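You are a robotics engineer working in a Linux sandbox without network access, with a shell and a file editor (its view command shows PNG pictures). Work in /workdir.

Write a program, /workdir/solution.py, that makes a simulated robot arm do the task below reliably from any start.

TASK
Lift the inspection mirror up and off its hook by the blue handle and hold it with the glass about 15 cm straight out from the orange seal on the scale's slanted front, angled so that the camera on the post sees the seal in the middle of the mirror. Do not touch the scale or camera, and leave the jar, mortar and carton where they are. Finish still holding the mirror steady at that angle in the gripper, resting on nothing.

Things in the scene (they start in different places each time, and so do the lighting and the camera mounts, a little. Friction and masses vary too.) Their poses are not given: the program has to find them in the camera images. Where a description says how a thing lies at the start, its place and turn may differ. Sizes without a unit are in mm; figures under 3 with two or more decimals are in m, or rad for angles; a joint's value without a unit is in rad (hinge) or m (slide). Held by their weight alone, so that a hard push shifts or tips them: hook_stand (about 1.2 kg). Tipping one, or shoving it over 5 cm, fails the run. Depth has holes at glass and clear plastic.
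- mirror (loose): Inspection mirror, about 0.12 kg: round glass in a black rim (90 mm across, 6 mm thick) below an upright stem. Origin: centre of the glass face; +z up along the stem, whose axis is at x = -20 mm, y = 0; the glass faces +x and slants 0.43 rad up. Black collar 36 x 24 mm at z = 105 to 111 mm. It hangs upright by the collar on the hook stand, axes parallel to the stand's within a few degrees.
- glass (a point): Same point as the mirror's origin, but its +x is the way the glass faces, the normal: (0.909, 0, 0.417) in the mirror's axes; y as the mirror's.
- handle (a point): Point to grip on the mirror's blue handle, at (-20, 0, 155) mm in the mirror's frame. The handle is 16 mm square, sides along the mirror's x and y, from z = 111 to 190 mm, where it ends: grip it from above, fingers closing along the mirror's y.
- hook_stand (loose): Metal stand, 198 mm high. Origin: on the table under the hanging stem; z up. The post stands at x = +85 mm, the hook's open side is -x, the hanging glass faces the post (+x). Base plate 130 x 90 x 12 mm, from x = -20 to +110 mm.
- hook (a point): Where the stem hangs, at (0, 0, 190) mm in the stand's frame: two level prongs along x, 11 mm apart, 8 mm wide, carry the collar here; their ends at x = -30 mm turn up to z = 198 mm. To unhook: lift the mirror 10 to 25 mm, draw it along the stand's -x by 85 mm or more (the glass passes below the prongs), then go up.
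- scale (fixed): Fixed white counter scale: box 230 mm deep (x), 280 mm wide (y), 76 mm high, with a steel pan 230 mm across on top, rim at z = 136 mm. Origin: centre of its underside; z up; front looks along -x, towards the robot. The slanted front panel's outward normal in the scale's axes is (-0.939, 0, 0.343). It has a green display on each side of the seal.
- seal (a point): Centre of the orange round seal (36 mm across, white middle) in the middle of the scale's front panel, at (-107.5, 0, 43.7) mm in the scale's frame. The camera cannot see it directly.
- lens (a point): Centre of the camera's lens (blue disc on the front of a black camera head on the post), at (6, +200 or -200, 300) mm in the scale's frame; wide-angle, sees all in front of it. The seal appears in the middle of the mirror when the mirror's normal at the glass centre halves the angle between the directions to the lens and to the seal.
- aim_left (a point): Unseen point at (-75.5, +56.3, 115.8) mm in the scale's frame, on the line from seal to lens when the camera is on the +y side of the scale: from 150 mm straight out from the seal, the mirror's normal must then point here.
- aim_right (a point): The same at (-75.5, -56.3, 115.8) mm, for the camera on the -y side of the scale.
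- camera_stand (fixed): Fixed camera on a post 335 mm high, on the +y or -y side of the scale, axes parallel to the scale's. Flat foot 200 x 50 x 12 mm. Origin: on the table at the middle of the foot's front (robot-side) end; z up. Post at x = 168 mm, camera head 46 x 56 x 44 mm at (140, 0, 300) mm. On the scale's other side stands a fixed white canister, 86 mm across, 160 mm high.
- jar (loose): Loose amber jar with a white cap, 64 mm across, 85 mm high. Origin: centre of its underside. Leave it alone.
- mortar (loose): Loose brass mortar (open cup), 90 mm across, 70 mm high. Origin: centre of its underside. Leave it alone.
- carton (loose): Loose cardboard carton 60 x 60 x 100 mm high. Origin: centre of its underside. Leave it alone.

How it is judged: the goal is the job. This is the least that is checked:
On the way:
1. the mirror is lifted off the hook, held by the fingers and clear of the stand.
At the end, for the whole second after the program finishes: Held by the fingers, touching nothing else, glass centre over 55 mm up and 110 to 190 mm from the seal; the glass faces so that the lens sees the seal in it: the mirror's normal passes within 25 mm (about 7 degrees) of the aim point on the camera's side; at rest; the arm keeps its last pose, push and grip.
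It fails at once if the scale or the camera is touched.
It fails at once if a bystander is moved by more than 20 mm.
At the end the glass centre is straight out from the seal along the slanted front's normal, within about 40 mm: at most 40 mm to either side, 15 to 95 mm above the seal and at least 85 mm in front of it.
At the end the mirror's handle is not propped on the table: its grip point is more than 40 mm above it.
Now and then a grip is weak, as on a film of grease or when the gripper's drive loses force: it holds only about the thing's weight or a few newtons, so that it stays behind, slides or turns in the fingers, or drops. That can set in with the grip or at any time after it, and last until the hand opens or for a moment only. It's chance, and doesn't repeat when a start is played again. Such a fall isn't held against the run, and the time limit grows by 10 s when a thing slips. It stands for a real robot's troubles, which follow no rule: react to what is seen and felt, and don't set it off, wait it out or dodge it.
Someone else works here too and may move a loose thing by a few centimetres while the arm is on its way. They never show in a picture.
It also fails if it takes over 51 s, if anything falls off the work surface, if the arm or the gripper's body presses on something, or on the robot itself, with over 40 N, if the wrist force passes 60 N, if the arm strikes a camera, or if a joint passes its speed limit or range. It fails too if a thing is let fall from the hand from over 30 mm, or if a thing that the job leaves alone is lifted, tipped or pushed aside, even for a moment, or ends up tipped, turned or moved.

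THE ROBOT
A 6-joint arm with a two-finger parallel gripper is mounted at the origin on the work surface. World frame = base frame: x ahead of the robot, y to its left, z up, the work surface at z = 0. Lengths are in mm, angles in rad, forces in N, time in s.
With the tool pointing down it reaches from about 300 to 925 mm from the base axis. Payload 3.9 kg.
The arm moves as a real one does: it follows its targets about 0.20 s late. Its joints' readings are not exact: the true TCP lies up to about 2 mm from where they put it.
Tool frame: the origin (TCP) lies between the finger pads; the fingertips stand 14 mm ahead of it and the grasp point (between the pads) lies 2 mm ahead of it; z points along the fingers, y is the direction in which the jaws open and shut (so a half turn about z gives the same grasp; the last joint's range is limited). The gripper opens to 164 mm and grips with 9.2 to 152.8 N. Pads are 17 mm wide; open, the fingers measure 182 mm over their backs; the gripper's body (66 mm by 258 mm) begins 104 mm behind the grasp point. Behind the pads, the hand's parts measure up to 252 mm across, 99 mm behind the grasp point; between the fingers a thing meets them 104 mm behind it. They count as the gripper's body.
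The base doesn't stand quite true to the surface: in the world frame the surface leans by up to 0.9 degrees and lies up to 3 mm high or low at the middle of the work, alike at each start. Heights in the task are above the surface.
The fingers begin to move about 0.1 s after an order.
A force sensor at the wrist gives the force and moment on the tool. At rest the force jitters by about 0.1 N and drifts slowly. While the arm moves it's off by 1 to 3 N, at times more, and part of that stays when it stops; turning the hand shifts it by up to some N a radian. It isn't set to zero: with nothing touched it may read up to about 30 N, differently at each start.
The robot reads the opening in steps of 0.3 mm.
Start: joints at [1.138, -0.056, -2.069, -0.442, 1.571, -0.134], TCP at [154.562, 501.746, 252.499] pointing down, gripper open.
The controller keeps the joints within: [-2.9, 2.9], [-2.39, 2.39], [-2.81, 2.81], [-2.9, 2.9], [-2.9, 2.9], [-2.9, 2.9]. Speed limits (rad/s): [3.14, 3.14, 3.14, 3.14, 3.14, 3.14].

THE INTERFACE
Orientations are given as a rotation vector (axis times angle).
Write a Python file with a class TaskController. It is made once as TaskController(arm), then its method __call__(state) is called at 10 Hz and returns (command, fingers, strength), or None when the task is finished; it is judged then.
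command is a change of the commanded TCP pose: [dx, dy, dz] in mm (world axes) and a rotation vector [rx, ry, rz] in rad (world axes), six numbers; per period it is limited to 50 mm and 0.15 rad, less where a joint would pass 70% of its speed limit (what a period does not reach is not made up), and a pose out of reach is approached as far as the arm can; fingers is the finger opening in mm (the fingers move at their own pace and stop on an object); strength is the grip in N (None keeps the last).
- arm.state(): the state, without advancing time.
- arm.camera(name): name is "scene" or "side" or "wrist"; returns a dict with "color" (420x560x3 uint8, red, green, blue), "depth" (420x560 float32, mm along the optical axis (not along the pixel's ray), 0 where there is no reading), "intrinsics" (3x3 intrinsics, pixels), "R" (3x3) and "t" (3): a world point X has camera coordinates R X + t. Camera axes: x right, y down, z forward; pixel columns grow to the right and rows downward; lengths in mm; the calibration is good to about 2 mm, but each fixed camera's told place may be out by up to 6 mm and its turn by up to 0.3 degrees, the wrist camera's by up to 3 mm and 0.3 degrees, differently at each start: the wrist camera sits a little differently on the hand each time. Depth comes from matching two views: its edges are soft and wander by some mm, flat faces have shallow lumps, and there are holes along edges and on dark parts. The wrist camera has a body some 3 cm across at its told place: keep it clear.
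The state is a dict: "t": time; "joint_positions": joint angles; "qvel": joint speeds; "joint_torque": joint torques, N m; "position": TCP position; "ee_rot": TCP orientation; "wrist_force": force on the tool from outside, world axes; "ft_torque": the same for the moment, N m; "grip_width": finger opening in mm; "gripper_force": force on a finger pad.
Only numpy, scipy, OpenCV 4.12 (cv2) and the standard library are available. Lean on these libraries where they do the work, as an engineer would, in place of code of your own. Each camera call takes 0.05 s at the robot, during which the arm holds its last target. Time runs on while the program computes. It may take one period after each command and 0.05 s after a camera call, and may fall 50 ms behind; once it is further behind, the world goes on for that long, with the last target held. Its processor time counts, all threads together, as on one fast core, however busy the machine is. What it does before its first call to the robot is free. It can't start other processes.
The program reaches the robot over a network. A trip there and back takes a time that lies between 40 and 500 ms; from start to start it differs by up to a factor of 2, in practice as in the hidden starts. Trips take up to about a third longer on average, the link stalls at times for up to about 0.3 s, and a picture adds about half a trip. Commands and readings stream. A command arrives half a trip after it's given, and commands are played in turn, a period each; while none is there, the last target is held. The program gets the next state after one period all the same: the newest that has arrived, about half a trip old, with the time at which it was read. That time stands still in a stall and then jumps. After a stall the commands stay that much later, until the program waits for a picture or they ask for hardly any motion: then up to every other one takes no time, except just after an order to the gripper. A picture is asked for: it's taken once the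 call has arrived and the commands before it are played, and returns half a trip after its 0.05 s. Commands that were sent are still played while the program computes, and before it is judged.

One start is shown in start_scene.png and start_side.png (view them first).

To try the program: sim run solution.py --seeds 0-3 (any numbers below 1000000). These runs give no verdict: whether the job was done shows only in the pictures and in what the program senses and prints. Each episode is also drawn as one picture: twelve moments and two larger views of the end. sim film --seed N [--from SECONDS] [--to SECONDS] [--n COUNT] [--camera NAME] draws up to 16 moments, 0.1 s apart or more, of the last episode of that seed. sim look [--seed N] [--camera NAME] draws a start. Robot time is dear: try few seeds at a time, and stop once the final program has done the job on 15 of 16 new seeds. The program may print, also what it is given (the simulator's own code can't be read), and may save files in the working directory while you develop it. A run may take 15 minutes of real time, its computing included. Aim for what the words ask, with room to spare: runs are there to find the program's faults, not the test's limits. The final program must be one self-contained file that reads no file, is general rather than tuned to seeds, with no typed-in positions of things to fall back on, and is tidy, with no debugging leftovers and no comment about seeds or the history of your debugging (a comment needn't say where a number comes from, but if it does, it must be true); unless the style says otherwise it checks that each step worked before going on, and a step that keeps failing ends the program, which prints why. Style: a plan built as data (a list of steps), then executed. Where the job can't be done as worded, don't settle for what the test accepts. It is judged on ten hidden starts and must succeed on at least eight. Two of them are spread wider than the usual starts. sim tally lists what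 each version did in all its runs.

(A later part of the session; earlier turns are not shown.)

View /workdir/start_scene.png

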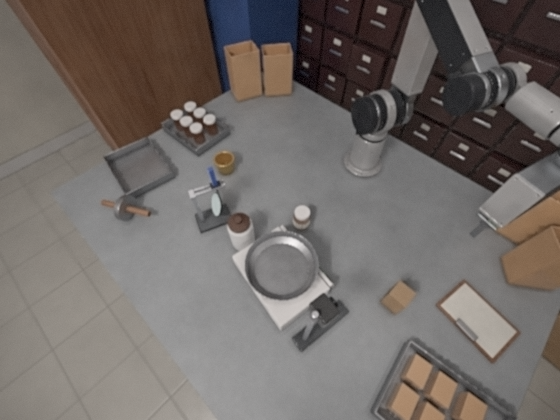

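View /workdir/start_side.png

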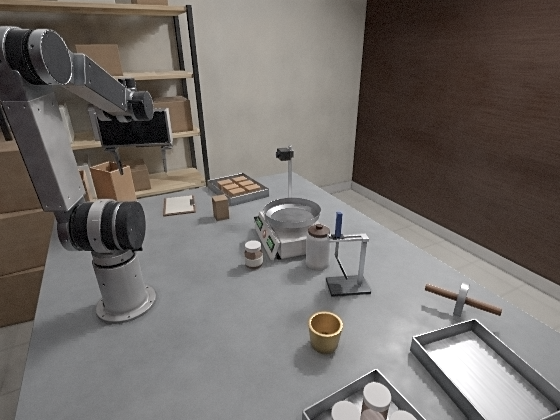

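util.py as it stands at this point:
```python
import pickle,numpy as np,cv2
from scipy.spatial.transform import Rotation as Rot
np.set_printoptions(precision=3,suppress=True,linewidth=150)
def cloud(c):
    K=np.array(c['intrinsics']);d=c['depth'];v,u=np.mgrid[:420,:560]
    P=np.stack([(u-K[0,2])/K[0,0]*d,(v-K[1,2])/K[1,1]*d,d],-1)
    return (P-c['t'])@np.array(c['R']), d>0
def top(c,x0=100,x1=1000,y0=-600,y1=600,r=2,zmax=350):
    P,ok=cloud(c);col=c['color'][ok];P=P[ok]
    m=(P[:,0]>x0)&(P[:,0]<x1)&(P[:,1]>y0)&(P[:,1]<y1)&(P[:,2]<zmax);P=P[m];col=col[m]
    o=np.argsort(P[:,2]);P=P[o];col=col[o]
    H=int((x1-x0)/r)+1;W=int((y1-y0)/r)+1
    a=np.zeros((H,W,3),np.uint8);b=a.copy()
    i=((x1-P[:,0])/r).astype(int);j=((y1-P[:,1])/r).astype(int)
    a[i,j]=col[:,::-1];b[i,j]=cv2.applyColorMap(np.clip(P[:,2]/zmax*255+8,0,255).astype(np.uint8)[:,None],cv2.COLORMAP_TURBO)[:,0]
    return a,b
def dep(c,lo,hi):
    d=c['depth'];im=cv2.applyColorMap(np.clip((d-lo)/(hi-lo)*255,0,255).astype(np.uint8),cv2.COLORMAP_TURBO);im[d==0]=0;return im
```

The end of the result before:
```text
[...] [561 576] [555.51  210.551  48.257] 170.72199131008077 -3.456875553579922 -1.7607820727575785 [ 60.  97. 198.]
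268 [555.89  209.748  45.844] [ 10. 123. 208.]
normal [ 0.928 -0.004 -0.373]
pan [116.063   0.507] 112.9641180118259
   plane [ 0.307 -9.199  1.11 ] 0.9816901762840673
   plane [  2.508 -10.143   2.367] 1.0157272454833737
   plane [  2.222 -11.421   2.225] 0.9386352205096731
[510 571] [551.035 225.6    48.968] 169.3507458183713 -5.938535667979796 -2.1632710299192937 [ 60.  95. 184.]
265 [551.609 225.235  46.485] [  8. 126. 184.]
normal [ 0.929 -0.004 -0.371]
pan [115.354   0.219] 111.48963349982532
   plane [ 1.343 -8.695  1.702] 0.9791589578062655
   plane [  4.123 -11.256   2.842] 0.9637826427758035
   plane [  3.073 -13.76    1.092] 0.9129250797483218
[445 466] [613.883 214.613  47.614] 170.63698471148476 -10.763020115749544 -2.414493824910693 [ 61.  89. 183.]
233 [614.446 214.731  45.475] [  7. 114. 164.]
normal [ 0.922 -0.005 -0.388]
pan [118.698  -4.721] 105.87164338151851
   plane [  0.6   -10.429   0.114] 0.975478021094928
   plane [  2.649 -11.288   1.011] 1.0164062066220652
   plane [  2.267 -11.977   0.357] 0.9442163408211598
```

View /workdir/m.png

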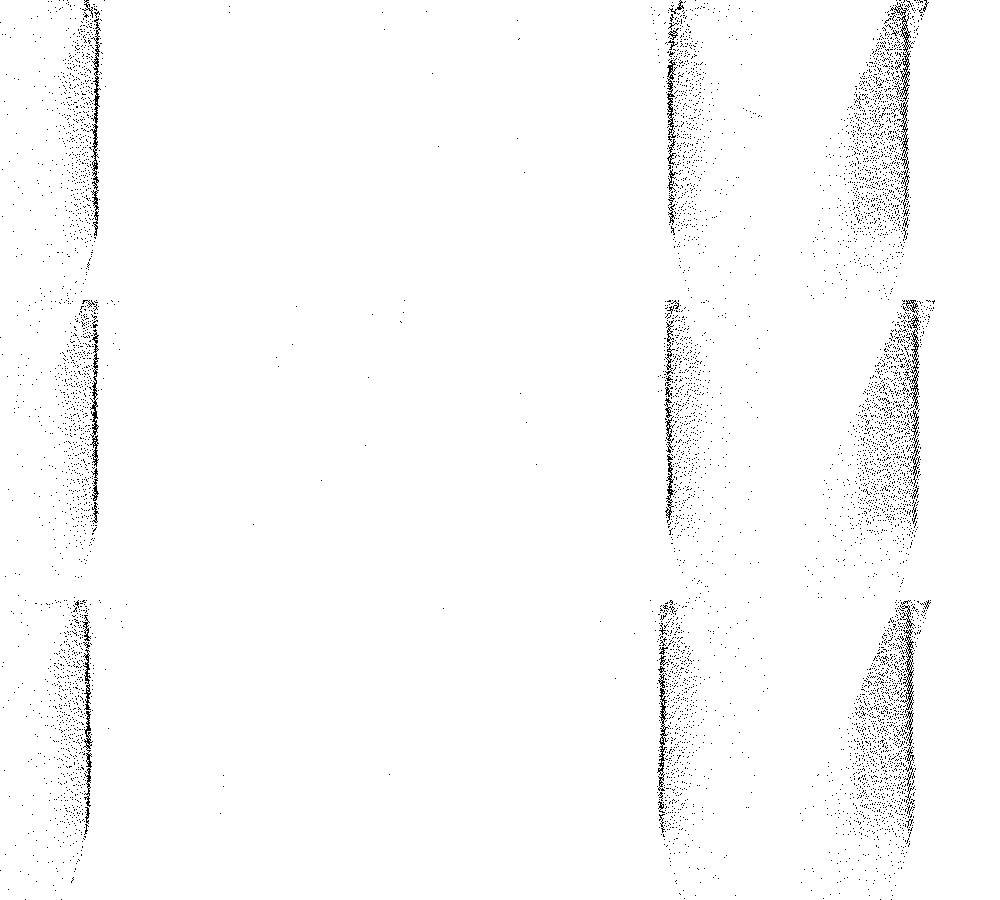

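```bash
cd /workdir; cat > solution.py <<'E'
"""Take the inspection mirror off its hook and show the scale's seal to the camera on the post.

The job is the list of steps PLAN at the end of this file. Every step checks its own result and
raises Trouble if it is wrong; REMEDIES says which list of steps is run then.
Lengths are in mm, angles in rad, poses are 4x4 matrices in the base frame unless said otherwise.
"""
from collections import Counter, namedtuple
from itertools import product

import cv2
import numpy as np
from numpy.linalg import inv, norm
from scipy.optimize import least_squares
from scipy.spatial import cKDTree
from scipy.spatial.transform import Rotation

PERIOD = 0.1


# ---------------------------------------------------------------- geometry

def shift(x=0.0, y=0.0, z=0.0):
    pose = np.eye(4)
    pose[:3, 3] = x, y, z
    return pose


def twist(position, rotvec):
    pose = shift(*position)
    pose[:3, :3] = cv2.Rodrigues(np.array(rotvec, float))[0]
    return pose


def turn(axis, angle):
    return twist((0, 0, 0), angle * np.eye(3)["xyz".index(axis)])


def unit(vector):
    return vector / norm(vector)


def frame(origin, x, z):
    """Pose with the given z axis and its x axis as near as possible to the given one."""
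    z = unit(np.asarray(z, float))
    y = unit(np.cross(z, x))
    pose = shift(*origin)
    pose[:3, :3] = np.c_[np.cross(y, z), y, z]
    return pose


def apply(pose, points):
    return np.asarray(points) @ pose[:3, :3].T + pose[:3, 3]


def rotvec_between(a, b):
    return Rotation.from_matrix(b[:3, :3] @ a[:3, :3].T).as_rotvec()


def difference(a, b, point=(0, 0, 0)):
    """How far a point of a body moves, and how far the body turns, from pose a to pose b."""
    return norm(apply(a, point) - apply(b, point)), norm(rotvec_between(a, b))


def blend(a, b, share):
    pose = twist((0, 0, 0), share * rotvec_between(a, b)) @ a
    pose[:3, 3] = a[:3, 3] + share * (b[:3, 3] - a[:3, 3])
    return pose


def box_distance(points, centre, half):
    over = np.abs(points - centre) - half
    return norm(np.maximum(over, 0), axis=1) + np.minimum(over.max(axis=1), 0)


def box_points(centre, half, spacing=10):
    axes = [np.linspace(c - h, c + h, int(2 * h / spacing) + 2) for c, h in zip(centre, half)]
    return np.stack(np.meshgrid(*axes), -1).reshape(-1, 3)


def thin_out(points, cell):
    """One point for each occupied cell of a cubic grid."""
    keys = np.floor(points / cell).astype(np.int64) @ (1 << 40, 1 << 20, 1)
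    return points[np.unique(keys, return_index=True)[1]]


# ---------------------------------------------------------------- the things

GLASS = turn("y", -0.43)                    # in the mirror's frame; +x is the glass's normal
STEM_X = -20.0
COLLAR = np.array([STEM_X, 0, 105.0])       # middle of the collar's underside
HANDLE = np.array([STEM_X, 0, 155.0])
HANDLE_END = np.array([STEM_X, 0, 190.0])
HANDLE_WIDTH = 16.0
MIRROR_BOXES = [((STEM_X, 0, 150.5), (8, 8, 39.5)),
                ((STEM_X, 0, 108), (18, 12, 3)),
                ((STEM_X, 0, 72), (3, 3, 33))]

HOOK_HEIGHT = 190.0
HANGING = shift(-STEM_X, 0, HOOK_HEIGHT - COLLAR[2])    # the mirror in the stand's frame
LIFT = 20.0
DRAW = 90.0
STAND_BOXES = [((35, 0, 192), (65, 15, 6)), ((85, 0, 95), (10, 10, 95)), ((45, 0, 6), (65, 45, 6))]

SEAL = np.array([-107.5, 0, 43.7])          # in the scale's frame
PANEL_NORMAL = unit(np.array([-0.939, 0, 0.343]))
LENS = np.array([6.0, 200.0, 300.0])        # for the camera on the +y side
PAN_RADIUS = 115.0
STAND_OFF = 150.0
CAMERA_BOXES = [((29, 200, 300), (25, 28, 22)), ((57, 200, 168), (10, 10, 167))]


def mirror_distance(points):
    """Signed distance from points in the mirror's frame to the mirror's surface."""
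    local = points @ GLASS[:3, :3]
    radial = np.c_[local[:, 0], np.hypot(local[:, 1], local[:, 2])]
    parts = [box_distance(points, *box) for box in MIRROR_BOXES]
    return np.min(parts + [box_distance(radial, (-3, 0), (3, 45))], axis=0)


def grasp_pose(height=HANDLE[2], lean=0.0, flip=0, short=0.0):
    """The tool in the mirror's frame, holding the handle and leaning towards the glass's side."""
    return (shift(STEM_X, 0, height) @ turn("y", lean) @ turn("x", np.pi) @ turn("z", flip * np.pi)
            @ shift(z=-2 - short))


# ---------------------------------------------------------------- the robot

# Link lengths, fitted to the arm's own joint and TCP readings.
SHOULDER, SIDE_STEP, UPPER_ARM, FOREARM, WRIST, HAND = 273.52, 70.23, 422.98, 355.59, 222.65, 291.29
JOINT_RANGE = np.array([[-2.8, -1.5, -2.72, -2.0, 0.45, -2.85], [2.8, 1.7, -0.3, 2.0, 2.7, 2.85]])
JOINT_STEP = 0.16                           # largest joint move in one period
PAD_EDGE = 8.5
OPEN, WIDE = 60.0, 164.0
GRIP_FORCE = 60.0


def link_frames(q):
    """Frames at the elbow, the two wrist joints and the TCP."""
    elbow = (turn("z", q[0]) @ shift(0, SIDE_STEP, SHOULDER) @ turn("y", q[1]) @ shift(z=UPPER_ARM)
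             @ turn("y", -q[2]))
    wrist = elbow @ shift(z=FOREARM) @ turn("y", q[3] - np.pi / 2)
    hand = wrist @ shift(x=WRIST) @ turn("x", q[4] - np.pi / 2)
    return elbow, wrist, hand, hand @ turn("z", -q[5]) @ turn("x", np.pi) @ shift(z=HAND)


def joints_for(tool):
    """Elbow-up joint angles for a tool pose, or None if it is outside the working range."""
    x, y, z = apply(tool, (0, 0, -HAND))
    if np.hypot(x, y) < 2 * SIDE_STEP:
        return None
    q1 = np.arctan2(y, x) - np.arcsin(SIDE_STEP / np.hypot(x, y))
    pitch, roll, spin = Rotation.from_matrix((turn("z", -q1) @ tool @ turn("x", np.pi))[:3, :3]).as_euler("YXZ")
    out = x * np.cos(q1) + y * np.sin(q1) - WRIST * np.cos(pitch)
    up = z - SHOULDER + WRIST * np.sin(pitch)
    cosine = (out ** 2 + up ** 2 - UPPER_ARM ** 2 - FOREARM ** 2) / (2 * UPPER_ARM * FOREARM)
    if abs(cosine) > 1:
        return None
    q3 = -np.arccos(cosine)
    q2 = np.arctan2(out, up) + np.arctan2(FOREARM * np.sin(q3), UPPER_ARM + FOREARM * cosine)
    q = np.array([q1, q2, q3, pitch + np.pi / 2 - q2 + q3, roll + np.pi / 2, -spin])
    return q if np.all((q >= JOINT_RANGE[0]) & (q <= JOINT_RANGE[1])) else None


# A rounded box that stands for a part of the robot or of the mirror.
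Solid = namedtuple("Solid", "pose centre half radius")


def finger_solids(tool, opening):
    return [Solid(tool, (0, side * (opening / 2 + reach), middle), (PAD_EDGE, reach, half), 0)
            for side in (1, -1) for reach, middle, half in ((5, -13, 27), (11, -70, 30))]


def arm_solids(q):
    elbow, wrist, _, tool = link_frames(q)
    return [Solid(tool, (0, 0, -145), (33, 129, 48), 0),
            Solid(tool, (82, 0, -221), (0, 0, 0), 28),
            Solid(tool, (0, 0, -265), (0, 0, 35), 52),
            Solid(wrist, (WRIST / 2, 0, 0), (WRIST / 2, 0, 0), 60),
            Solid(elbow, (0, 0, FOREARM / 2), (0, 50, FOREARM / 2), 60)]


def mirror_solids(mirror):
    return [Solid(mirror @ GLASS, (-3, 0, 0), (3, *half), 0) for half in ((45, 22), (35, 35), (22, 45))] + \
           [Solid(mirror, (STEM_X, 0, 115), (0, 0, 70), 10)]


def distance_to(solids, points):
    """Distance of each point from the nearest of the solids."""
    return np.min([box_distance(apply(inv(s.pose), points), s.centre, s.half) - s.radius for s in solids], axis=0)


def height_of(solids, surface):
    """Height of the solids' lowest point above the work surface."""
    poses = [inv(surface) @ s.pose for s in solids]
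    return min(apply(p, s.centre)[2] - np.abs(p[2, :3]) @ s.half - s.radius for p, s in zip(poses, solids))


class Obstacles:
    """Points on everything that must not be touched."""

    FAR = 60.0

    def __init__(self, points):
        self.points = points
        self.tree = cKDTree(points)

    def gap(self, solids):
        """Distance between the solids and the nearest obstacle, up to FAR."""
        gap = self.FAR
        for solid in solids:
            near = self.tree.query_ball_point(apply(solid.pose, solid.centre), norm(solid.half) + solid.radius + gap)
            if near:
                gap = min(gap, distance_to([solid], self.points[near]).min())
        return gap


# ---------------------------------------------------------------- seeing

class Trouble(Exception):
    """A step did not work. The kind selects the remedy."""

    def __init__(self, kind, why):
        super().__init__(why)
        self.kind = kind


class View:
    """One picture as points in the camera's frame, with their colours."""

    def __init__(self, picture):
        depth, k = picture["depth"], np.asarray(picture["intrinsics"])
        rows, columns = np.nonzero(depth > 0)
        z = depth[rows, columns]
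        self.local = np.c_[(columns - k[0, 2]) / k[0, 0] * z, (rows - k[1, 2]) / k[1, 1] * z, z]
        self.hsv = cv2.cvtColor(picture["color"], cv2.COLOR_RGB2HSV)[rows, columns]
        jump = cv2.morphologyEx(depth, cv2.MORPH_GRADIENT, np.ones((3, 3), np.uint8))
        self.solid = jump[rows, columns] < 0.022 * z     # false where the depth smears over an edge
        world_to_camera = shift(*picture["t"])
        world_to_camera[:3, :3] = picture["R"]
        self.pose = inv(world_to_camera)
        self.tool = None                                 # for the wrist camera: where the tool was

    def points(self, mask=None):
        return apply(self.pose, self.local[self.solid if mask is None else mask])

    def coloured(self, hues, saturation):
        hue, sat, value = self.hsv.T
        return (hue >= hues[0]) & (hue <= hues[1]) & (sat >= saturation) & (value >= 20)

    def blue(self):
        return self.coloured((102, 126), 80)


def in_reach(points):
    radius = np.hypot(points[:, 0], points[:, 1])
    return points[(radius > 200) & (radius < 1000) & (points[:, 0] > 50)]


def fit_plane(points, rounds=4):
    """Centre and normal of the plane through most of the points."""
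    for _ in range(rounds):
        centre = points.mean(axis=0)
        normal = np.linalg.eigh(np.cov(points.T))[1][:, 0]
        off = (points - centre) @ normal
        points = points[np.abs(off) <= 2.2 * off.std()]
    return centre, normal


def fit_surface(view):
    """Frame of the work surface, as near as possible to the base frame."""
    points = in_reach(view.points()[::23])
    points = points[np.abs(points[:, 2]) < 25]
    if len(points) < 200:
        raise Trouble("unseen", "the work surface is not in view")
    centre, normal = fit_plane(points, rounds=6)
    return frame((0, 0, centre @ normal / normal[2]), (1, 0, 0), normal * np.sign(normal[2]))


def densest(points, radius):
    """The largest group of points that lie within a radius of one of them."""
    if len(points) == 0:
        return points
    seeds = points[::len(points) // 200 + 1]
    near = norm(points - seeds[:, None], axis=2) < radius
    return points[near[near.sum(axis=1).argmax()]]


def find_pan(points):
    """Centre of the scale's pan: the place where a disc of its size is best filled at its height."""
    cell, size = 8, 256
    points = points[(points[:, 2] > 85) & (points[:, 2] < 145)]
    grid = np.zeros((size, size), np.float32)
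    grid[tuple((points[:, :2] // cell).astype(int).T + size // 2)] = 1
    reach = int(1.3 * PAN_RADIUS / cell)
    radius = cell * np.hypot(*np.mgrid[-reach:reach + 1, -reach:reach + 1])
    inside = radius < PAN_RADIUS
    ring = (radius > 1.1 * PAN_RADIUS) & (radius < 1.3 * PAN_RADIUS)
    score = cv2.filter2D(grid, -1, (inside / inside.sum() - ring / ring.sum()).astype(np.float32))
    if score.max() < 0.4:
        raise Trouble("unseen", "the scale's pan is not in view")
    return np.r_[(np.array(np.unravel_index(score.argmax(), score.shape)) - size // 2 + 0.5) * cell, 0]


def fit_scale(view, surface, pan):
    """The scale's pose from its displays, its seal and the plane of its front panel."""
    def on_panel(mask):
        points = apply(inv(surface), view.points(mask & view.solid))
        return points[(np.abs(points[:, 2] - SEAL[2]) < 28) & (norm(points - pan, axis=1) < 220)]

    green = on_panel(view.coloured((42, 85), 55))
    first = densest(green, 60)
    second = densest(green[norm(green - first.mean(axis=0), axis=1) > 90], 60) if len(first) else first
    if min(len(first), len(second)) < 60:
        raise Trouble("unseen", "the scale's two displays are not in view")
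    middle = (first.mean(axis=0) + second.mean(axis=0)) / 2
    inward = np.cross(first.mean(axis=0) - second.mean(axis=0), (0, 0, 1))
    inward = unit(inward * np.sign(inward @ (pan - middle)))
    orange = on_panel(view.coloured((0, 20), 75))
    orange = orange[norm(orange - middle, axis=1) < 32]
    if len(orange) < 40:
        raise Trouble("unseen", "there is no seal between the displays")
    seal = orange.mean(axis=0)
    rough = frame(seal, inward, (0, 0, 1))
    panel = apply(inv(surface @ rough), view.points())
    panel = panel[(np.abs(panel @ PANEL_NORMAL) < 6) & np.all(np.abs(panel) < (20, 120, 22), axis=1)]
    normal = fit_plane(panel)[1]
    yaw = np.arctan(normal[1] / normal[0])
    scale = rough @ turn("z", yaw) @ shift(*-SEAL)
    if abs(yaw) > 0.07 or abs(scale[2, 3]) > 10 or norm(scale[:2, 3] - pan[:2]) > 45:
        raise Trouble("unseen", "the scale's pan, panel and seal do not agree")
    scale[2, 3] = 0
    return surface @ scale


def find_camera_side(points):
    """+1 or -1, from points in the scale's frame: only the camera's side has anything this high."""
    left, right = (np.sum(box_distance(points, (30, side * LENS[1], 285), (50, 50, 50)) < 0) for side in (1, -1))
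    if max(left, right) < 20 + 3 * min(left, right):
        raise Trouble("unseen", "cannot tell on which side of the scale the camera stands")
    return 1 if left > right else -1


def fit_mirror(points, guesses, free=range(6)):
    """The mirror's pose that explains the points best, and how many of them lie on the glass and in all.

    The best of the guesses is refined in the free ones of x, y, z and the turns about them.
    """
    if len(points) < 30:
        return guesses[0], 0, 0
    sample = points[::len(points) // 250 + 1]
    local = np.concatenate([apply(inv(guess), sample) for guess in guesses])
    cost = np.minimum(np.abs(mirror_distance(local)), 10).reshape(len(guesses), -1).sum(axis=1)
    pose, free = guesses[cost.argmin()], list(free)

    def moved(values):
        motion = np.zeros(6)
        motion[free] = values
        return pose @ shift(*COLLAR) @ twist(motion[:3], motion[3:] / 100) @ shift(*-COLLAR)

    for reach, softness in ((12, 3.0), (4, 1.0)):
        near = points[mirror_distance(apply(inv(pose), points)) < reach]
        near = near[::len(near) // 500 + 1]
        if len(near) < 20:
            return pose, 0, 0
        fit = least_squares(lambda v: np.r_[mirror_distance(apply(inv(moved(v)), near)), 0.2 * v],
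                            np.zeros(len(free)), loss="cauchy", f_scale=softness, x_scale=5.0,
                            ftol=1e-3, max_nfev=15)
        pose = moved(fit.x)
    local = apply(inv(pose), points)
    on = np.abs(mirror_distance(local)) < 2
    return pose, np.sum(on & (local[:, 2] < 42)), np.sum(on)


def fit_prongs(points, stand):
    """The stand's pose, moved sideways and turned so that its x axis runs midway between the prongs."""
    for _ in range(3):
        local = apply(inv(stand), points)
        local = local[(np.abs(local[:, 2] - HOOK_HEIGHT) < 5) & (np.abs(local[:, 1]) < 30)]
        middles = []
        for x in range(-24, 96, 6):
            y = local[np.abs(local[:, 0] - x) < 3, 1]
            low, high = np.percentile(y, (5, 95)) if len(y) > 8 else (0, 0)
            if 20 < high - low < 34:
                middles.append((x, (low + high) / 2))
        if len(middles) < 6:
            raise Trouble("unseen", "the hook's prongs are not in view")
        slope, offset = np.polyfit(*np.array(middles).T, 1)
        stand = stand @ shift(y=offset) @ turn("z", np.arctan(slope))
    return stand


def fit_hanging_mirror(view, surface):
    """The poses of the hanging mirror and of its stand, from a wrist picture taken from above."""
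    blue = apply(inv(surface), view.points(view.blue() & view.solid))
    end = HANGING[2, 3] + HANDLE_END[2]
    top = densest(blue[np.abs(blue[:, 2] - end) < 9], 14)
    if len(top) < 25:
        raise Trouble("unseen", "no handle stands up from the hook")
    foot = np.r_[top[:, :2].mean(axis=0), 0]
    points = apply(inv(surface), view.points())
    points = thin_out(points[(points[:, 2] > 25) & (norm(points[:, :2] - foot[:2], axis=1) < 110)], 1.5)
    prongs = points[(np.abs(points[:, 2] - HOOK_HEIGHT) < 5) & (norm(points[:, :2] - foot[:2], axis=1) > 40)]
    if len(prongs) < 50:
        raise Trouble("unseen", "the hook's prongs are not in view")
    stand = frame(foot, np.median(prongs, axis=0) - foot, (0, 0, 1))
    mirror, on_glass, _ = fit_mirror(points[np.abs(points[:, 2] - HOOK_HEIGHT + 10) > 14], [stand @ HANGING])
    if on_glass < 100 or mirror[2, 2] < 0.95:
        raise Trouble("unseen", "the mirror does not hang upright under its handle")
    stand[:3, 3] = apply(mirror, COLLAR) - (0, 0, HOOK_HEIGHT)
    return surface @ mirror, surface @ fit_prongs(points, stand)


def fit_lying_mirror(view, surface):
    """The pose of a mirror that lies on the table, from a wrist picture."""
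    blue = apply(inv(surface), view.points(view.blue() & view.solid))
    blue = densest(blue[(blue[:, 2] > 4) & (blue[:, 2] < 190)], 60)
    if len(blue) < 100:
        raise Trouble("unseen", "the handle is not in view")
    axis = np.linalg.eigh(np.cov(blue.T))[1][:, 2]
    middle = blue.mean(axis=0) + axis * np.percentile((blue - blue.mean(axis=0)) @ axis, (2, 98)).mean() - (0, 0, 7)
    points = apply(inv(surface), view.points())
    points = thin_out(points[(points[:, 2] > 5) & (norm(points - middle, axis=1) < 210)], 2)
    guesses = [frame(middle, (0, 0, 1), way * axis) @ turn("y", pitch) @ turn("z", roll) @ shift(-STEM_X, 0, -150.5)
               for way, pitch, roll in product((1, -1), (-0.08, 0, 0.08), np.arange(24) * np.pi / 12)]
    mirror, on_glass, _ = fit_mirror(points, guesses)
    if on_glass < 250 or np.median(np.abs(mirror_distance(apply(inv(mirror), blue)))) > 2.5:
        raise Trouble("unseen", "cannot make out how the mirror lies")
    return surface @ mirror


def fit_held_mirror(view, expected, opening):
    """The mirror's pose in the tool's frame, or None. Between flat pads it can only slide and swing."""
    points = apply(inv(view.tool), view.points())
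    points = thin_out(points[(np.abs(points[:, 1]) < 48) & (norm(points, axis=1) < 250) & (points[:, 2] > -60)], 1.5)
    points = points[distance_to(finger_solids(np.eye(4), opening), points) > 2] if len(points) else points
    guesses = [turn("y", swing) @ expected @ shift(z=-slide)
               for swing, slide in product(np.linspace(-0.7, 0.7, 21), range(-10, 50, 10))]
    fits = [fit_mirror(points, [expected], free=(0, 2, 4))]
    if fits[0][2] < 0.6 * len(points):
        fits.append(fit_mirror(points, guesses, free=(0, 2, 4)))
    pose, _, count = max(fits, key=lambda fit: fit[2])
    return pose if count > 150 and mirror_distance(apply(inv(pose), [(0, 0, 0)]))[0] < 14 else None


# ---------------------------------------------------------------- moving and sensing

class Robot:
    """Motion and picture primitives. Those that take time are generators that yield one command a period."""

    def __init__(self, arm):
        self.arm = arm
        self.state = None
        self.target = None          # the commanded tool pose
        self.opening = WIDE         # the commanded finger opening
        self.holding = False
        self.mount = None           # the wrist camera in the tool's frame, as told
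        self.mount_error = np.eye(4)

    def update(self, state):
        self.state = state
        if self.target is None:
            self.target = self.tool()

    def tool(self):
        return twist(self.state["position"], self.state["ee_rot"])

    def look(self, name="wrist"):
        view = View(self.arm.camera(name))
        if name == "wrist":
            if self.mount is None:
                self.calibrate(view)
            view.tool = view.pose @ inv(self.mount)
            view.pose = view.tool @ self.mount_error @ self.mount
        return view

    def calibrate(self, view):
        """With the arm at rest and open, correct the wrist camera's place by where it sees the pads."""
        self.mount = inv(self.tool()) @ view.pose
        x, y, z = apply(self.mount, view.local).T
        half = self.state["grip_width"] / 2
        fingers = (np.abs(x) < 20) & (np.abs(y) < half + 28) & (z > -35) & (z < 3)
        pads = [y[fingers & (np.abs(x) < 5) & (side * y > half - 10)] for side in (1, -1)]
        if min(map(len, pads)) > 50:
            middle = (np.median(pads[0]) + np.median(pads[1])) / 2
            edge = np.median(x[fingers & (np.abs(y - middle) > half + 3)])
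            self.mount_error = shift(*np.clip((PAD_EDGE - edge, -middle), -4.5, 4.5))

    def command(self, pose):
        motion = np.r_[pose[:3, 3] - self.target[:3, 3], rotvec_between(self.target, pose)]
        self.target = pose
        yield motion
        if self.holding and self.state["grip_width"] < HANDLE_WIDTH / 2:
            self.holding = False
            raise Trouble("lost", "the handle has left the fingers")

    def wait(self, seconds):
        for _ in range(round(seconds / PERIOD)):
            yield from self.command(self.target)

    def settle(self):
        for _ in range(25):
            yield from self.command(self.target)
            distance, angle = difference(self.tool(), self.target)
            if distance < 1.5 and angle < 0.01 and np.abs(self.state["qvel"]).max() < 0.02:
                return
        self.target = self.tool()
        raise Trouble("stuck", f"the arm stays {distance:.0f} mm from its target")

    def follow(self, path, speed, acceleration, force_limit=25.0):
        """Run along path(0..1) with a smooth start and stop. Back up if the hand meets resistance."""
        poses = [path(share) for share in np.linspace(0, 1, 9)]
        joints = [joints_for(pose) for pose in poses]
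        if any(q is None for q in joints):
            raise Trouble("stuck", "the way is out of the arm's reach")
        length, angle = 8 * np.max([difference(a, b) for a, b in zip(poses, poses[1:])], axis=0)
        sweep = 8 * np.abs(np.diff(joints, axis=0)).max()
        length = max(length, 250 * angle)
        duration = max(np.pi / 2 * max(length / speed, angle / 1.2, sweep * PERIOD / JOINT_STEP),
                       np.pi * np.sqrt(length / (2 * acceleration)))
        count = max(2, int(np.ceil(duration / PERIOD)))
        unloaded, passed = self.state["wrist_force"], [self.target]
        for step in range(1, count + 1):
            passed.append(path((1 - np.cos(np.pi * step / count)) / 2))
            yield from self.command(passed[-1])
            if norm(self.state["wrist_force"] - unloaded) > force_limit:
                for pose in passed[-2:-9:-1]:
                    yield from self.command(pose)
                raise Trouble("blocked", "the hand meets resistance")

    def line(self, goal, speed=250.0, acceleration=700.0, **guard):
        start = self.target
        yield from self.follow(lambda share: blend(start, goal, share), speed, acceleration, **guard)

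    def swing(self, goal, speed=430.0, acceleration=900.0):
        """Move straight in joint space."""
        start, end = joints_for(self.target), joints_for(goal)
        if start is None or end is None:
            raise Trouble("stuck", "the place is out of the arm's reach")
        yield from self.follow(lambda share: link_frames(start + share * (end - start))[3], speed, acceleration)

    def fingers(self, opening):
        """Order an opening and wait until the fingers have reached it or have stopped on something."""
        self.opening, self.holding = opening, False
        widths = [self.state["grip_width"]]
        for _ in range(30):
            yield from self.wait(PERIOD)
            widths.append(self.state["grip_width"])
            stopped = len(widths) > 3 and np.ptp(widths[-3:]) < 0.4 and abs(widths[-1] - widths[0]) > 3
            if stopped or abs(widths[-1] - opening) < 2:
                return


# ---------------------------------------------------------------- the steps

class Job:
    """What is known about the scene, and the steps of the plan."""

    TRAVEL_HEIGHT = 375.0       # the fingertips pass over the camera's post
    MARGIN = 15.0               # wanted gap to obstacles

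    def __init__(self, robot):
        self.robot = robot
        self.surface = None
        self.pan = None             # rough places in the surface's frame
        self.handle = None
        self.scale = None
        self.side = None            # the camera's side of the scale
        self.stand = None
        self.mirror = None          # where the mirror was last seen
        self.held = None            # the mirror in the tool's frame
        self.slips = 0              # since the fingers last closed
        self.seen = None            # points from the fixed cameras, in the surface's frame
        self.looks = Counter()

    # ---- knowledge

    def read_fixed_cameras(self):
        """Refresh the points of the whole scene; return the blue ones."""
        seen, blue = [], []
        for name in ("scene", "side"):
            view = self.robot.look(name)
            surface = fit_surface(view)
            if self.surface is None:
                self.surface = surface
            points = in_reach(apply(inv(surface), view.points()))
            seen.append(points[(points[:, 2] > 18) & (points[:, 2] < 345)])
            blue.append(in_reach(apply(inv(surface), view.points(view.blue()))))
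        seen = thin_out(np.concatenate(seen), 6)
        own = arm_solids(self.robot.state["joint_positions"])
        own += finger_solids(self.robot.tool(), self.robot.state["grip_width"])
        self.seen = seen[distance_to(own, apply(self.surface, seen)) > 30]
        return np.concatenate(blue)

    def obstacles(self, mirror, close_view=None, with_stand=True):
        """Everything seen or known to be there, except the mirror at the given pose."""
        points = apply(self.surface, self.seen)
        points = points[distance_to(mirror_solids(mirror), points) > 28]
        if close_view is not None:
            close = thin_out(close_view.points()[::3], 6)
            height = apply(inv(self.surface), close)[:, 2]
            close = close[(height > 10) & (height < 180)]
            points = np.r_[points, close[mirror_distance(apply(inv(mirror), close)) > 12]]
        known = [apply(self.scale, box_points(*box) * (1, self.side, 1)) for box in CAMERA_BOXES]
        known.append(box_points((0, 0, 170), (85, 85, 170), spacing=30))
        if self.stand is not None:
            local = apply(inv(self.stand), points)
            points = points[box_distance(local, (35, 0, 140), (75, 45, 150)) > 12]
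            known += [apply(self.stand, box_points(*box)) for box in STAND_BOXES if with_stand]
        return Obstacles(np.concatenate([points] + known))

    def gap_at(self, tool, obstacles, held=None):
        """The robot's and the held mirror's distance from the obstacles; very negative out of reach."""
        q = joints_for(tool)
        if q is None:
            return -np.inf
        solids = arm_solids(q)
        carried = finger_solids(tool, HANDLE_WIDTH) + mirror_solids(tool @ held) if held is not None else []
        return min(obstacles.gap(solids[:4] + carried), height_of(solids + carried, self.surface))

    def first_clear(self, options, gap_of, least, what):
        """The first option with the wanted margin, or else the one with the most room."""
        best, most = None, least
        for option in options:
            gap = gap_of(option)
            if gap >= self.MARGIN:
                return option
            if gap > most:
                best, most = option, gap
        if best is None:
            raise Trouble("stuck", f"there is no room {what}")
        return best

    def looking_down(self, place, back, height, tilt=0.0):
        """A tool pose drawn back towards the base from a place on the surface, with the camera outward."""
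        outward = np.arctan2(place[1], place[0])
        return (self.surface @ shift(place[0], place[1], height) @ turn("z", outward) @ shift(x=-back)
                @ turn("y", -tilt) @ turn("x", np.pi))

    def next_viewpoint(self, name):
        """A sideways offset that differs each time a look is repeated."""
        self.looks[name] += 1
        return shift(y=(0, 40, -40)[(self.looks[name] - 1) % 3])

    def raised(self, tool, height):
        """The tool pose moved straight up to at least a height."""
        return shift(z=max(0, height - apply(inv(self.surface), tool[:3, 3])[2])) @ tool

    def aiming_pose(self, offset=(0, 0, 0), roll=0.0):
        """The mirror's pose whose normal halves the angle between the seal and the lens."""
        centre = SEAL + STAND_OFF * PANEL_NORMAL + offset
        normal = unit(unit(SEAL - centre) + unit(LENS * (1, self.side, 1) - centre))
        upright = (0, 0, 1) - normal[2] * normal
        return self.scale @ frame(centre, normal, upright) @ turn("x", roll) @ inv(GLASS)

    def aiming_options(self):
        offsets = sorted(product((0, 15, -15), (0, 12, -12, 24, -24), (0, 12, 24)), key=norm)
        return [self.aiming_pose(offset, roll) for roll in (0, 0.3, -0.3, 0.6, -0.6) for offset in offsets]

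    def check_hold(self):
        """Measure the mirror in the hand; return whether it has slipped, and the picture."""
        view = self.robot.look()
        held = fit_held_mirror(view, self.held, self.robot.state["grip_width"])
        if held is None:
            raise Trouble("unsure", "the mirror is not seen in the fingers")
        slide, swing = difference(self.held, held, HANDLE)
        slipped = slide > 3 or swing > 0.04
        if slipped:
            self.slips += 1
            print(f"the mirror has slid {slide:.0f} mm and turned {np.degrees(swing):.0f} degrees in the fingers")
        self.held, self.mirror = held, view.tool @ held
        return slipped, view

    def close_on_handle(self):
        yield from self.robot.fingers(0.0)
        width = self.robot.state["grip_width"]
        if abs(width - HANDLE_WIDTH) > 4:
            raise Trouble("missed", f"the fingers closed to {width:.0f} mm, not on the handle")
        self.robot.holding, self.slips = True, 0
        self.held = inv(self.robot.target) @ self.mirror
        self.held = self.squared(self.held)
        self.check_hold()
        self.slips = 0

    @staticmethod
    def squared(held):
        """The pose that the pads force on the mirror: handle centred, its sides flat on them."""
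        y = np.array([0, np.sign(held[1, 1]), 0])
        z = held[:3, 2] * (1, 0, 1)
        return frame(apply(held, HANDLE) * (1, 0, 1), np.cross(y, z), z) @ shift(*-HANDLE)

    # ---- finding

    def survey(self):
        """Find the pan and the handle roughly in the fixed cameras."""
        self.robot.look()
        blue = self.read_fixed_cameras()
        self.pan = find_pan(self.seen)
        handle = densest(blue[(blue[:, 2] > HOOK_HEIGHT) & (blue[:, 2] < 272)], 30)
        if len(handle) < 10:
            raise Trouble("unseen", "the blue handle is not in view")
        self.handle = np.median(handle, axis=0)
        yield from self.robot.line(self.raised(self.robot.target, self.TRAVEL_HEIGHT), 350, 1200)

    def measure_scale(self):
        viewpoint = self.looking_down(self.pan, 270, self.TRAVEL_HEIGHT - 15, tilt=0.45)
        yield from self.robot.swing(viewpoint @ self.next_viewpoint("scale"))
        yield from self.robot.settle()
        view = self.robot.look()
        self.surface = fit_surface(view)
        self.scale = fit_scale(view, self.surface, self.pan)
        self.side = find_camera_side(apply(inv(self.scale) @ self.surface, self.seen))

    def measure_hook(self):
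        self.robot.opening = WIDE
        yield from self.robot.swing(self.looking_down(self.handle, 45, self.TRAVEL_HEIGHT))
        yield from self.robot.settle()
        self.mirror, self.stand = fit_hanging_mirror(self.robot.look(), self.surface)

    # ---- taking the mirror off the hook

    def hook_grasp(self, height):
        """The tool on the hanging mirror's handle, square to the stand."""
        upright = frame(apply(self.mirror, (STEM_X, 0, height)), self.stand[:3, 0], self.stand[:3, 2])
        return upright @ shift(-STEM_X, 0, -height) @ grasp_pose(height)

    def reach_for_handle(self):
        """Stop just above the handle, follow it if it has been moved, then go down around it."""
        robot = self.robot
        robot.opening = OPEN
        obstacles = self.obstacles(self.mirror, with_stand=False)
        height = self.first_clear((HANDLE[2], HANDLE[2] + 8, HANDLE[2] + 15),
                                  lambda h: self.gap_at(self.hook_grasp(h), obstacles), 4, "for the hand at the hook")
        above = shift(z=height - HANDLE_END[2] - 32)
        for place, tolerance in ((above, 4.0), (np.eye(4), 1.2)):
            for _ in range(4):
                yield from robot.line(self.hook_grasp(height) @ place, 200, force_limit=12)
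                yield from robot.settle()
                self.mirror, self.stand = fit_hanging_mirror(robot.look(), self.surface)
                distance, angle = difference(robot.target, self.hook_grasp(height) @ place)
                if distance < tolerance and angle < 0.04:
                    break
                if place is not above and distance > 12:
                    raise Trouble("missed", "the mirror has been moved")
            else:
                raise Trouble("missed", "the handle does not stay between the fingers")

    def grip_handle(self):
        yield from self.close_on_handle()

    def lift_off_hook(self):
        yield from self.robot.line(shift(*LIFT * self.stand[:3, 2]) @ self.robot.target, 50, 150, force_limit=8)
        yield from self.robot.settle()
        slipped, _ = self.check_hold()
        lifted = apply(inv(self.stand) @ self.mirror, COLLAR)[2] - HOOK_HEIGHT
        if slipped or lifted < LIFT - 5:
            raise Trouble("loose over hook", f"the mirror rose {lifted:.0f} mm of {LIFT:.0f}")

    def draw_off_hook(self):
        yield from self.robot.line(shift(*-DRAW * self.stand[:3, 0]) @ self.robot.target, 110, 300, force_limit=8)
        yield from self.robot.settle()
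        slipped, _ = self.check_hold()
        if apply(inv(self.stand) @ self.mirror, COLLAR)[0] > -55:
            raise Trouble("loose over hook", "the mirror has caught on the hook")
        if slipped:
            raise Trouble("loose", "the grip does not hold")

    # ---- showing the seal

    def carry_to(self, goal, obstacles):
        """Go up, across at the lowest height that is clear, and stop above the goal."""
        robot = self.robot

        def ends(height):
            return self.raised(robot.target, height), self.raised(goal, height)

        def gap_of(height):
            start, end = map(joints_for, ends(height))
            if start is None or end is None:
                return -np.inf
            return min(self.gap_at(link_frames(start + share * (end - start))[3], obstacles, self.held) - 15
                       for share in np.linspace(0, 1, 10))

        start, end = ends(self.first_clear((345, 385, 425, 480, 550), gap_of, -10, "to carry the mirror"))
        yield from robot.line(start, 250, 600)
        yield from robot.swing(end, 350, 600)
        yield from robot.settle()

    def choose_aim(self, obstacles):
        return self.first_clear(self.aiming_options(),
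                                lambda mirror: self.gap_at(mirror @ inv(self.held), obstacles, self.held),
                                3, "for the mirror in front of the seal")

    def carry_to_scale(self):
        self.read_fixed_cameras()
        obstacles = self.obstacles(self.mirror)
        yield from self.carry_to(self.choose_aim(obstacles) @ inv(self.held), obstacles)

    def aim_at_seal(self):
        """Go down to the aiming pose, and correct it until the mirror is seen to rest there."""
        robot = self.robot
        _, view = self.check_hold()
        self.read_fixed_cameras()
        aim = self.choose_aim(self.obstacles(self.mirror, view))
        for _ in range(5):
            if self.slips > 1:
                raise Trouble("loose", "the mirror keeps slipping")
            yield from robot.line(aim @ inv(self.held), 150, 400, force_limit=10)
            yield from robot.settle()
            if self.check_hold()[0]:
                continue
            yield from robot.wait(1.0 if self.slips else 0.4)
            slipped, _ = self.check_hold()
            distance, angle = difference(self.mirror, aim)
            if not slipped and distance < 5 and angle < 0.025:
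                print(f"holding the mirror {distance:.1f} mm and {np.degrees(angle):.1f} degrees from its aim")
                return
        raise Trouble("loose", "the mirror does not come to rest at its aim")

    # ---- getting a new grip

    def on_hook(self, drawn, lifted):
        """The tool pose that holds the mirror upright, drawn back and lifted from its place on the hook."""
        return self.stand @ shift(-drawn, 0, lifted) @ HANGING @ inv(self.held)

    def carry_to_hook(self):
        if norm(apply(inv(self.stand) @ self.mirror, COLLAR)[:2] + (DRAW, 0)) > 40:
            yield from self.carry_to(self.on_hook(DRAW, LIFT), self.obstacles(self.mirror))
            self.check_hold()
        yield from self.robot.line(self.on_hook(DRAW, LIFT), 150, 400, force_limit=10)
        yield from self.robot.settle()

    def thread_onto_hook(self):
        """Line the stem up with the slot as the wrist camera sees it now, then slide it in."""
        robot = self.robot
        for drawn in (58, 52):
            _, view = self.check_hold()
            self.stand = fit_prongs(view.points(), refind_hook(view.points(), self.stand, self.mirror))
            yield from robot.line(self.on_hook(drawn, LIFT), 80, 300, force_limit=8)
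            yield from robot.settle()
        yield from robot.line(self.on_hook(0, LIFT), 50, 200, force_limit=5)
        yield from robot.settle()
        self.check_hold()
        if apply(inv(self.stand) @ self.mirror, COLLAR)[0] < -12:
            raise Trouble("blocked", "the stem did not enter the hook")

    def set_down_on_hook(self):
        lifted = apply(inv(self.stand) @ self.mirror, COLLAR)[2] - HOOK_HEIGHT
        yield from self.robot.line(shift(z=-max(lifted - 1, 0)) @ self.robot.target, 50, 200)
        yield from self.robot.settle()
        self.handle = apply(inv(self.surface) @ self.mirror, HANDLE)

    def let_go(self):
        """Open the hand and take it straight back and up."""
        robot = self.robot
        yield from robot.settle_quietly()
        yield from robot.fingers(OPEN)
        yield from robot.line(robot.target @ shift(z=-60), 200)
        yield from robot.line(self.raised(robot.target, self.TRAVEL_HEIGHT))

    def search(self):
        """Find the handle again in the fixed cameras."""
        yield from self.robot.settle()


Step = namedtuple("Step", "name action")

FIND = [Step("survey the table", Job.survey), Step("measure the scale", Job.measure_scale)]
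UNHOOK = [Step("measure the hook", Job.measure_hook),
          Step("reach for the handle", Job.reach_for_handle),
          Step("grip the handle", Job.grip_handle),
          Step("lift the mirror", Job.lift_off_hook),
          Step("draw it off the hook", Job.draw_off_hook)]
SHOW = [Step("carry it to the scale", Job.carry_to_scale), Step("aim it", Job.aim_at_seal)]
PLAN = FIND + UNHOOK + SHOW
REMEDIES = {}
MAX_TRIES = 3


class TaskController:
    def __init__(self, arm):
        self.robot = Robot(arm)
        self.job = Job(self.robot)
        self.commands = self.execute()

    def __call__(self, state):
        self.robot.update(state)
        motion = next(self.commands, None)
        return None if motion is None else (motion, self.robot.opening, GRIP_FORCE)

    def execute(self):
        steps, failures = list(PLAN), Counter()
        while steps:
            step = steps.pop(0)
            print(f"{self.robot.state['t']:5.1f} s  {step.name}")
            try:
                yield from step.action(self.job)
            except Trouble as trouble:
                print(f"could not {step.name}: {trouble}")
                return
E
cat > dev_tail.py <<'E'

# ======== development wrapper (not part of the solution)
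import pickle as _pk, os as _os, time as _tm
class _Arm:
    def __init__(s, arm, rec): s.a=arm; s.rec=rec
    def state(s): return s.a.state()
    def camera(s,n):
        c=s.a.camera(n); s.rec['pics'].append((n,s.a.state(),c)); return c
_Base=TaskController
_ch=Job.check_hold
def _check(self):
    t=_tm.process_time(); old=self.held; r=_ch(self); h=self.held
    if VERBOSE: print('     held', apply(h,HANDLE).round(1), 'pitch %.1f'%np.degrees(np.arctan2(h[0,2],-h[2,2])), 'F',self.robot.state['gripper_force'],'w',self.robot.state['grip_width'],'cpu %.2f'%(_tm.process_time()-t))
    return r
Job.check_hold=_check
class TaskController(_Base):
    def __init__(s,arm):
        s.rec={'pics':[],'log':[]}; s.raw=arm; super().__init__(_Arm(arm,s.rec)); s.n=0
    def __call__(s,st):
        try: r=super().__call__(st)
        except Exception:
            import traceback; print(traceback.format_exc()); r=None
        r=inject(s,st,r)
        s.rec['log'].append((st,r))
        if r is None:
            j=s.job; s.rec['job']={k:getattr(j,k) for k in ('surface','scale','side','stand','mirror','held','pan')}
            s.rec['mount']=(s.robot.mount,s.robot.mount_error)
            for n in ('side','scene'): s.robot.arm.camera(n)
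            name='/workdir/data/run_%s_%04d.pkl'%(TAG,int(abs(s.rec['log'][0][0]['wrist_force'][0])*1000)%10000)
            print(name,'side',j.side,'t',st['t']); _pk.dump(s.rec,open(name,'wb'))
        return r
def inject(s,st,r): return r
VERBOSE=True
E
cat > mk.sh <<'E'
#!/bin/bash
# mk.sh TAG [inject file]
cat solution.py dev_tail.py > dev.py; echo "TAG='$1'" >> dev.py; [ -n "$2" ] && cat $2 >> dev.py; true
E
chmod +x mk.sh
cat > t.py <<'E'
from util import *
import solution as S,time
for k in range(3):
  d=pickle.load(open(f'data/look_{k}.pkl','rb'))
  class A:
    def camera(s,n): return d[s.k if n=='wrist' else n]
  a=A();r=S.Robot(a);j=S.Job(r);a.k='scale';r.update(d['scale']['state']);t=time.process_time()
  r.look();print(r.mount_error[:3,3],time.process_time()-t);r.update(d['log'][0]);
  print(S.joints_for(r.tool())-r.state['joint_positions'],S.difference(S.link_frames(r.state['joint_positions'])[3],r.tool()))
  t=time.process_time();b=j.read_fixed_cameras();pan=S.find_pan(j.seen);print(pan,len(j.seen),time.process_time()-t)
  v=r.look();j.surface=S.fit_surface(v);j.scale=S.fit_scale(v,j.surface,pan);print(j.scale[:3,3],np.degrees(np.arctan2(j.scale[1,0],j.scale[0,0])))
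  j.side=S.find_camera_side(S.apply(S.inv(j.scale)@j.surface,j.seen));print(j.side)
  for n in('stand0','stand1'):
    a.k=n;t=time.process_time();m,s=S.fit_hanging_mirror(r.look(),j.surface);print(S.apply(m,S.HANDLE),Rot.from_matrix(m[:3,:3]).as_euler('xyz',degrees=True),s[:3,3],np.degrees(np.arctan2(s[1,0],s[0,0])),time.process_time()-t)
  j.mirror,j.stand=m,s;t=time.process_time();o=j.obstacles(m,with_stand=False);print(j.gap_at(j.hook_grasp(155),o),time.process_time()-t)
  j.held=S.inv(S.grasp_pose());t=time.process_time();A_=j.choose_aim(o);print(j.gap_at(A_@S.inv(j.held),o,j.held),S.apply(S.inv(j.scale)@A_,[0,0,0]),S.joints_for(A_@S.inv(j.held)),time.process_time()-t)
E
OMP_NUM_THREADS=1 python3 t.py
```

```text
[0.271 0.013 0.   ] 0.033538597999999975
[-0. -0. -0. -0. -0. -0.] (np.float64(1.1718571004216928e-13), np.float64(1.9772627017501852e-16))
[676. 204.   0.] 9553 0.05418464299999998
[663.368 202.818  -0.613] -3.5279633727088497
1
[ 522.329 -137.389  245.049] [ -1.058  -2.208 -15.661] [ 523.767 -141.357    5.11 ] -15.577824610740015 0.045199981
[ 520.67  -140.354  244.536] [  0.587  -0.433 -15.467] [ 521.22  -141.751    4.549] -14.84744457339828 0.03820972499999997
60.0 0.006185196999999976
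47.316934165732974 [-248.394    0.      95.166] [ 0.325  0.076 -1.778  0.036  1.585  0.071] 0.01674595999999995
[-2.667  0.163  0.   ] 0.02078431599999997
[ 0. -0.  0.  0. -0.  0.] (np.float64(8.038873388460929e-14), np.float64(4.47223135348587e-16))
[660. 212.   0.] 9336 0.05853111599999994
[656.464 212.834  -1.258] -5.996570658881146
1
[ 529.828 -309.6    245.992] [-1.217 -3.168 -3.468] [ 532.667 -313.993    6.1  ] -3.3634149678040908 0.04433961900000005
[ 530.73  -310.954  244.918] [-1.177 -0.564 -3.604] [ 531.31  -315.305    4.952] -2.8576191444905086 0.04194964699999992
60.0 0.006180636999999933
49.77647159811956 [-248.394    0.      95.166] [ 0.352  0.081 -1.776  0.029  1.607  0.138] 0.016910608999999965
[-0.846  0.922  0.   ] 0.01204822300000008
[ 0.  0.  0. -0. -0.  0.] (np.float64(1.1718571004216928e-13), np.float64(2.916566751617282e-16))
[724. 196.   0.] 9742 0.052902541000000025
[719.494 193.188  -2.216] -10.79817167185111
-1
[ 606.869 -212.06   243.533] [-1.528 -1.944  2.901] [ 608.802 -216.525    3.603] 3.5961952478674646 0.050713836999999984
[ 604.889 -214.353  242.551] [-0.661 -0.478  3.251] [ 605.494 -217.603    2.574] 4.166176990864438 0.04187439699999995
60.0 0.006440557999999985
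49.77647159811957 [-248.394   -0.      95.166] [ 0.196  0.127 -1.769 -0.078  1.763  0.677] 0.017076599999999997
```

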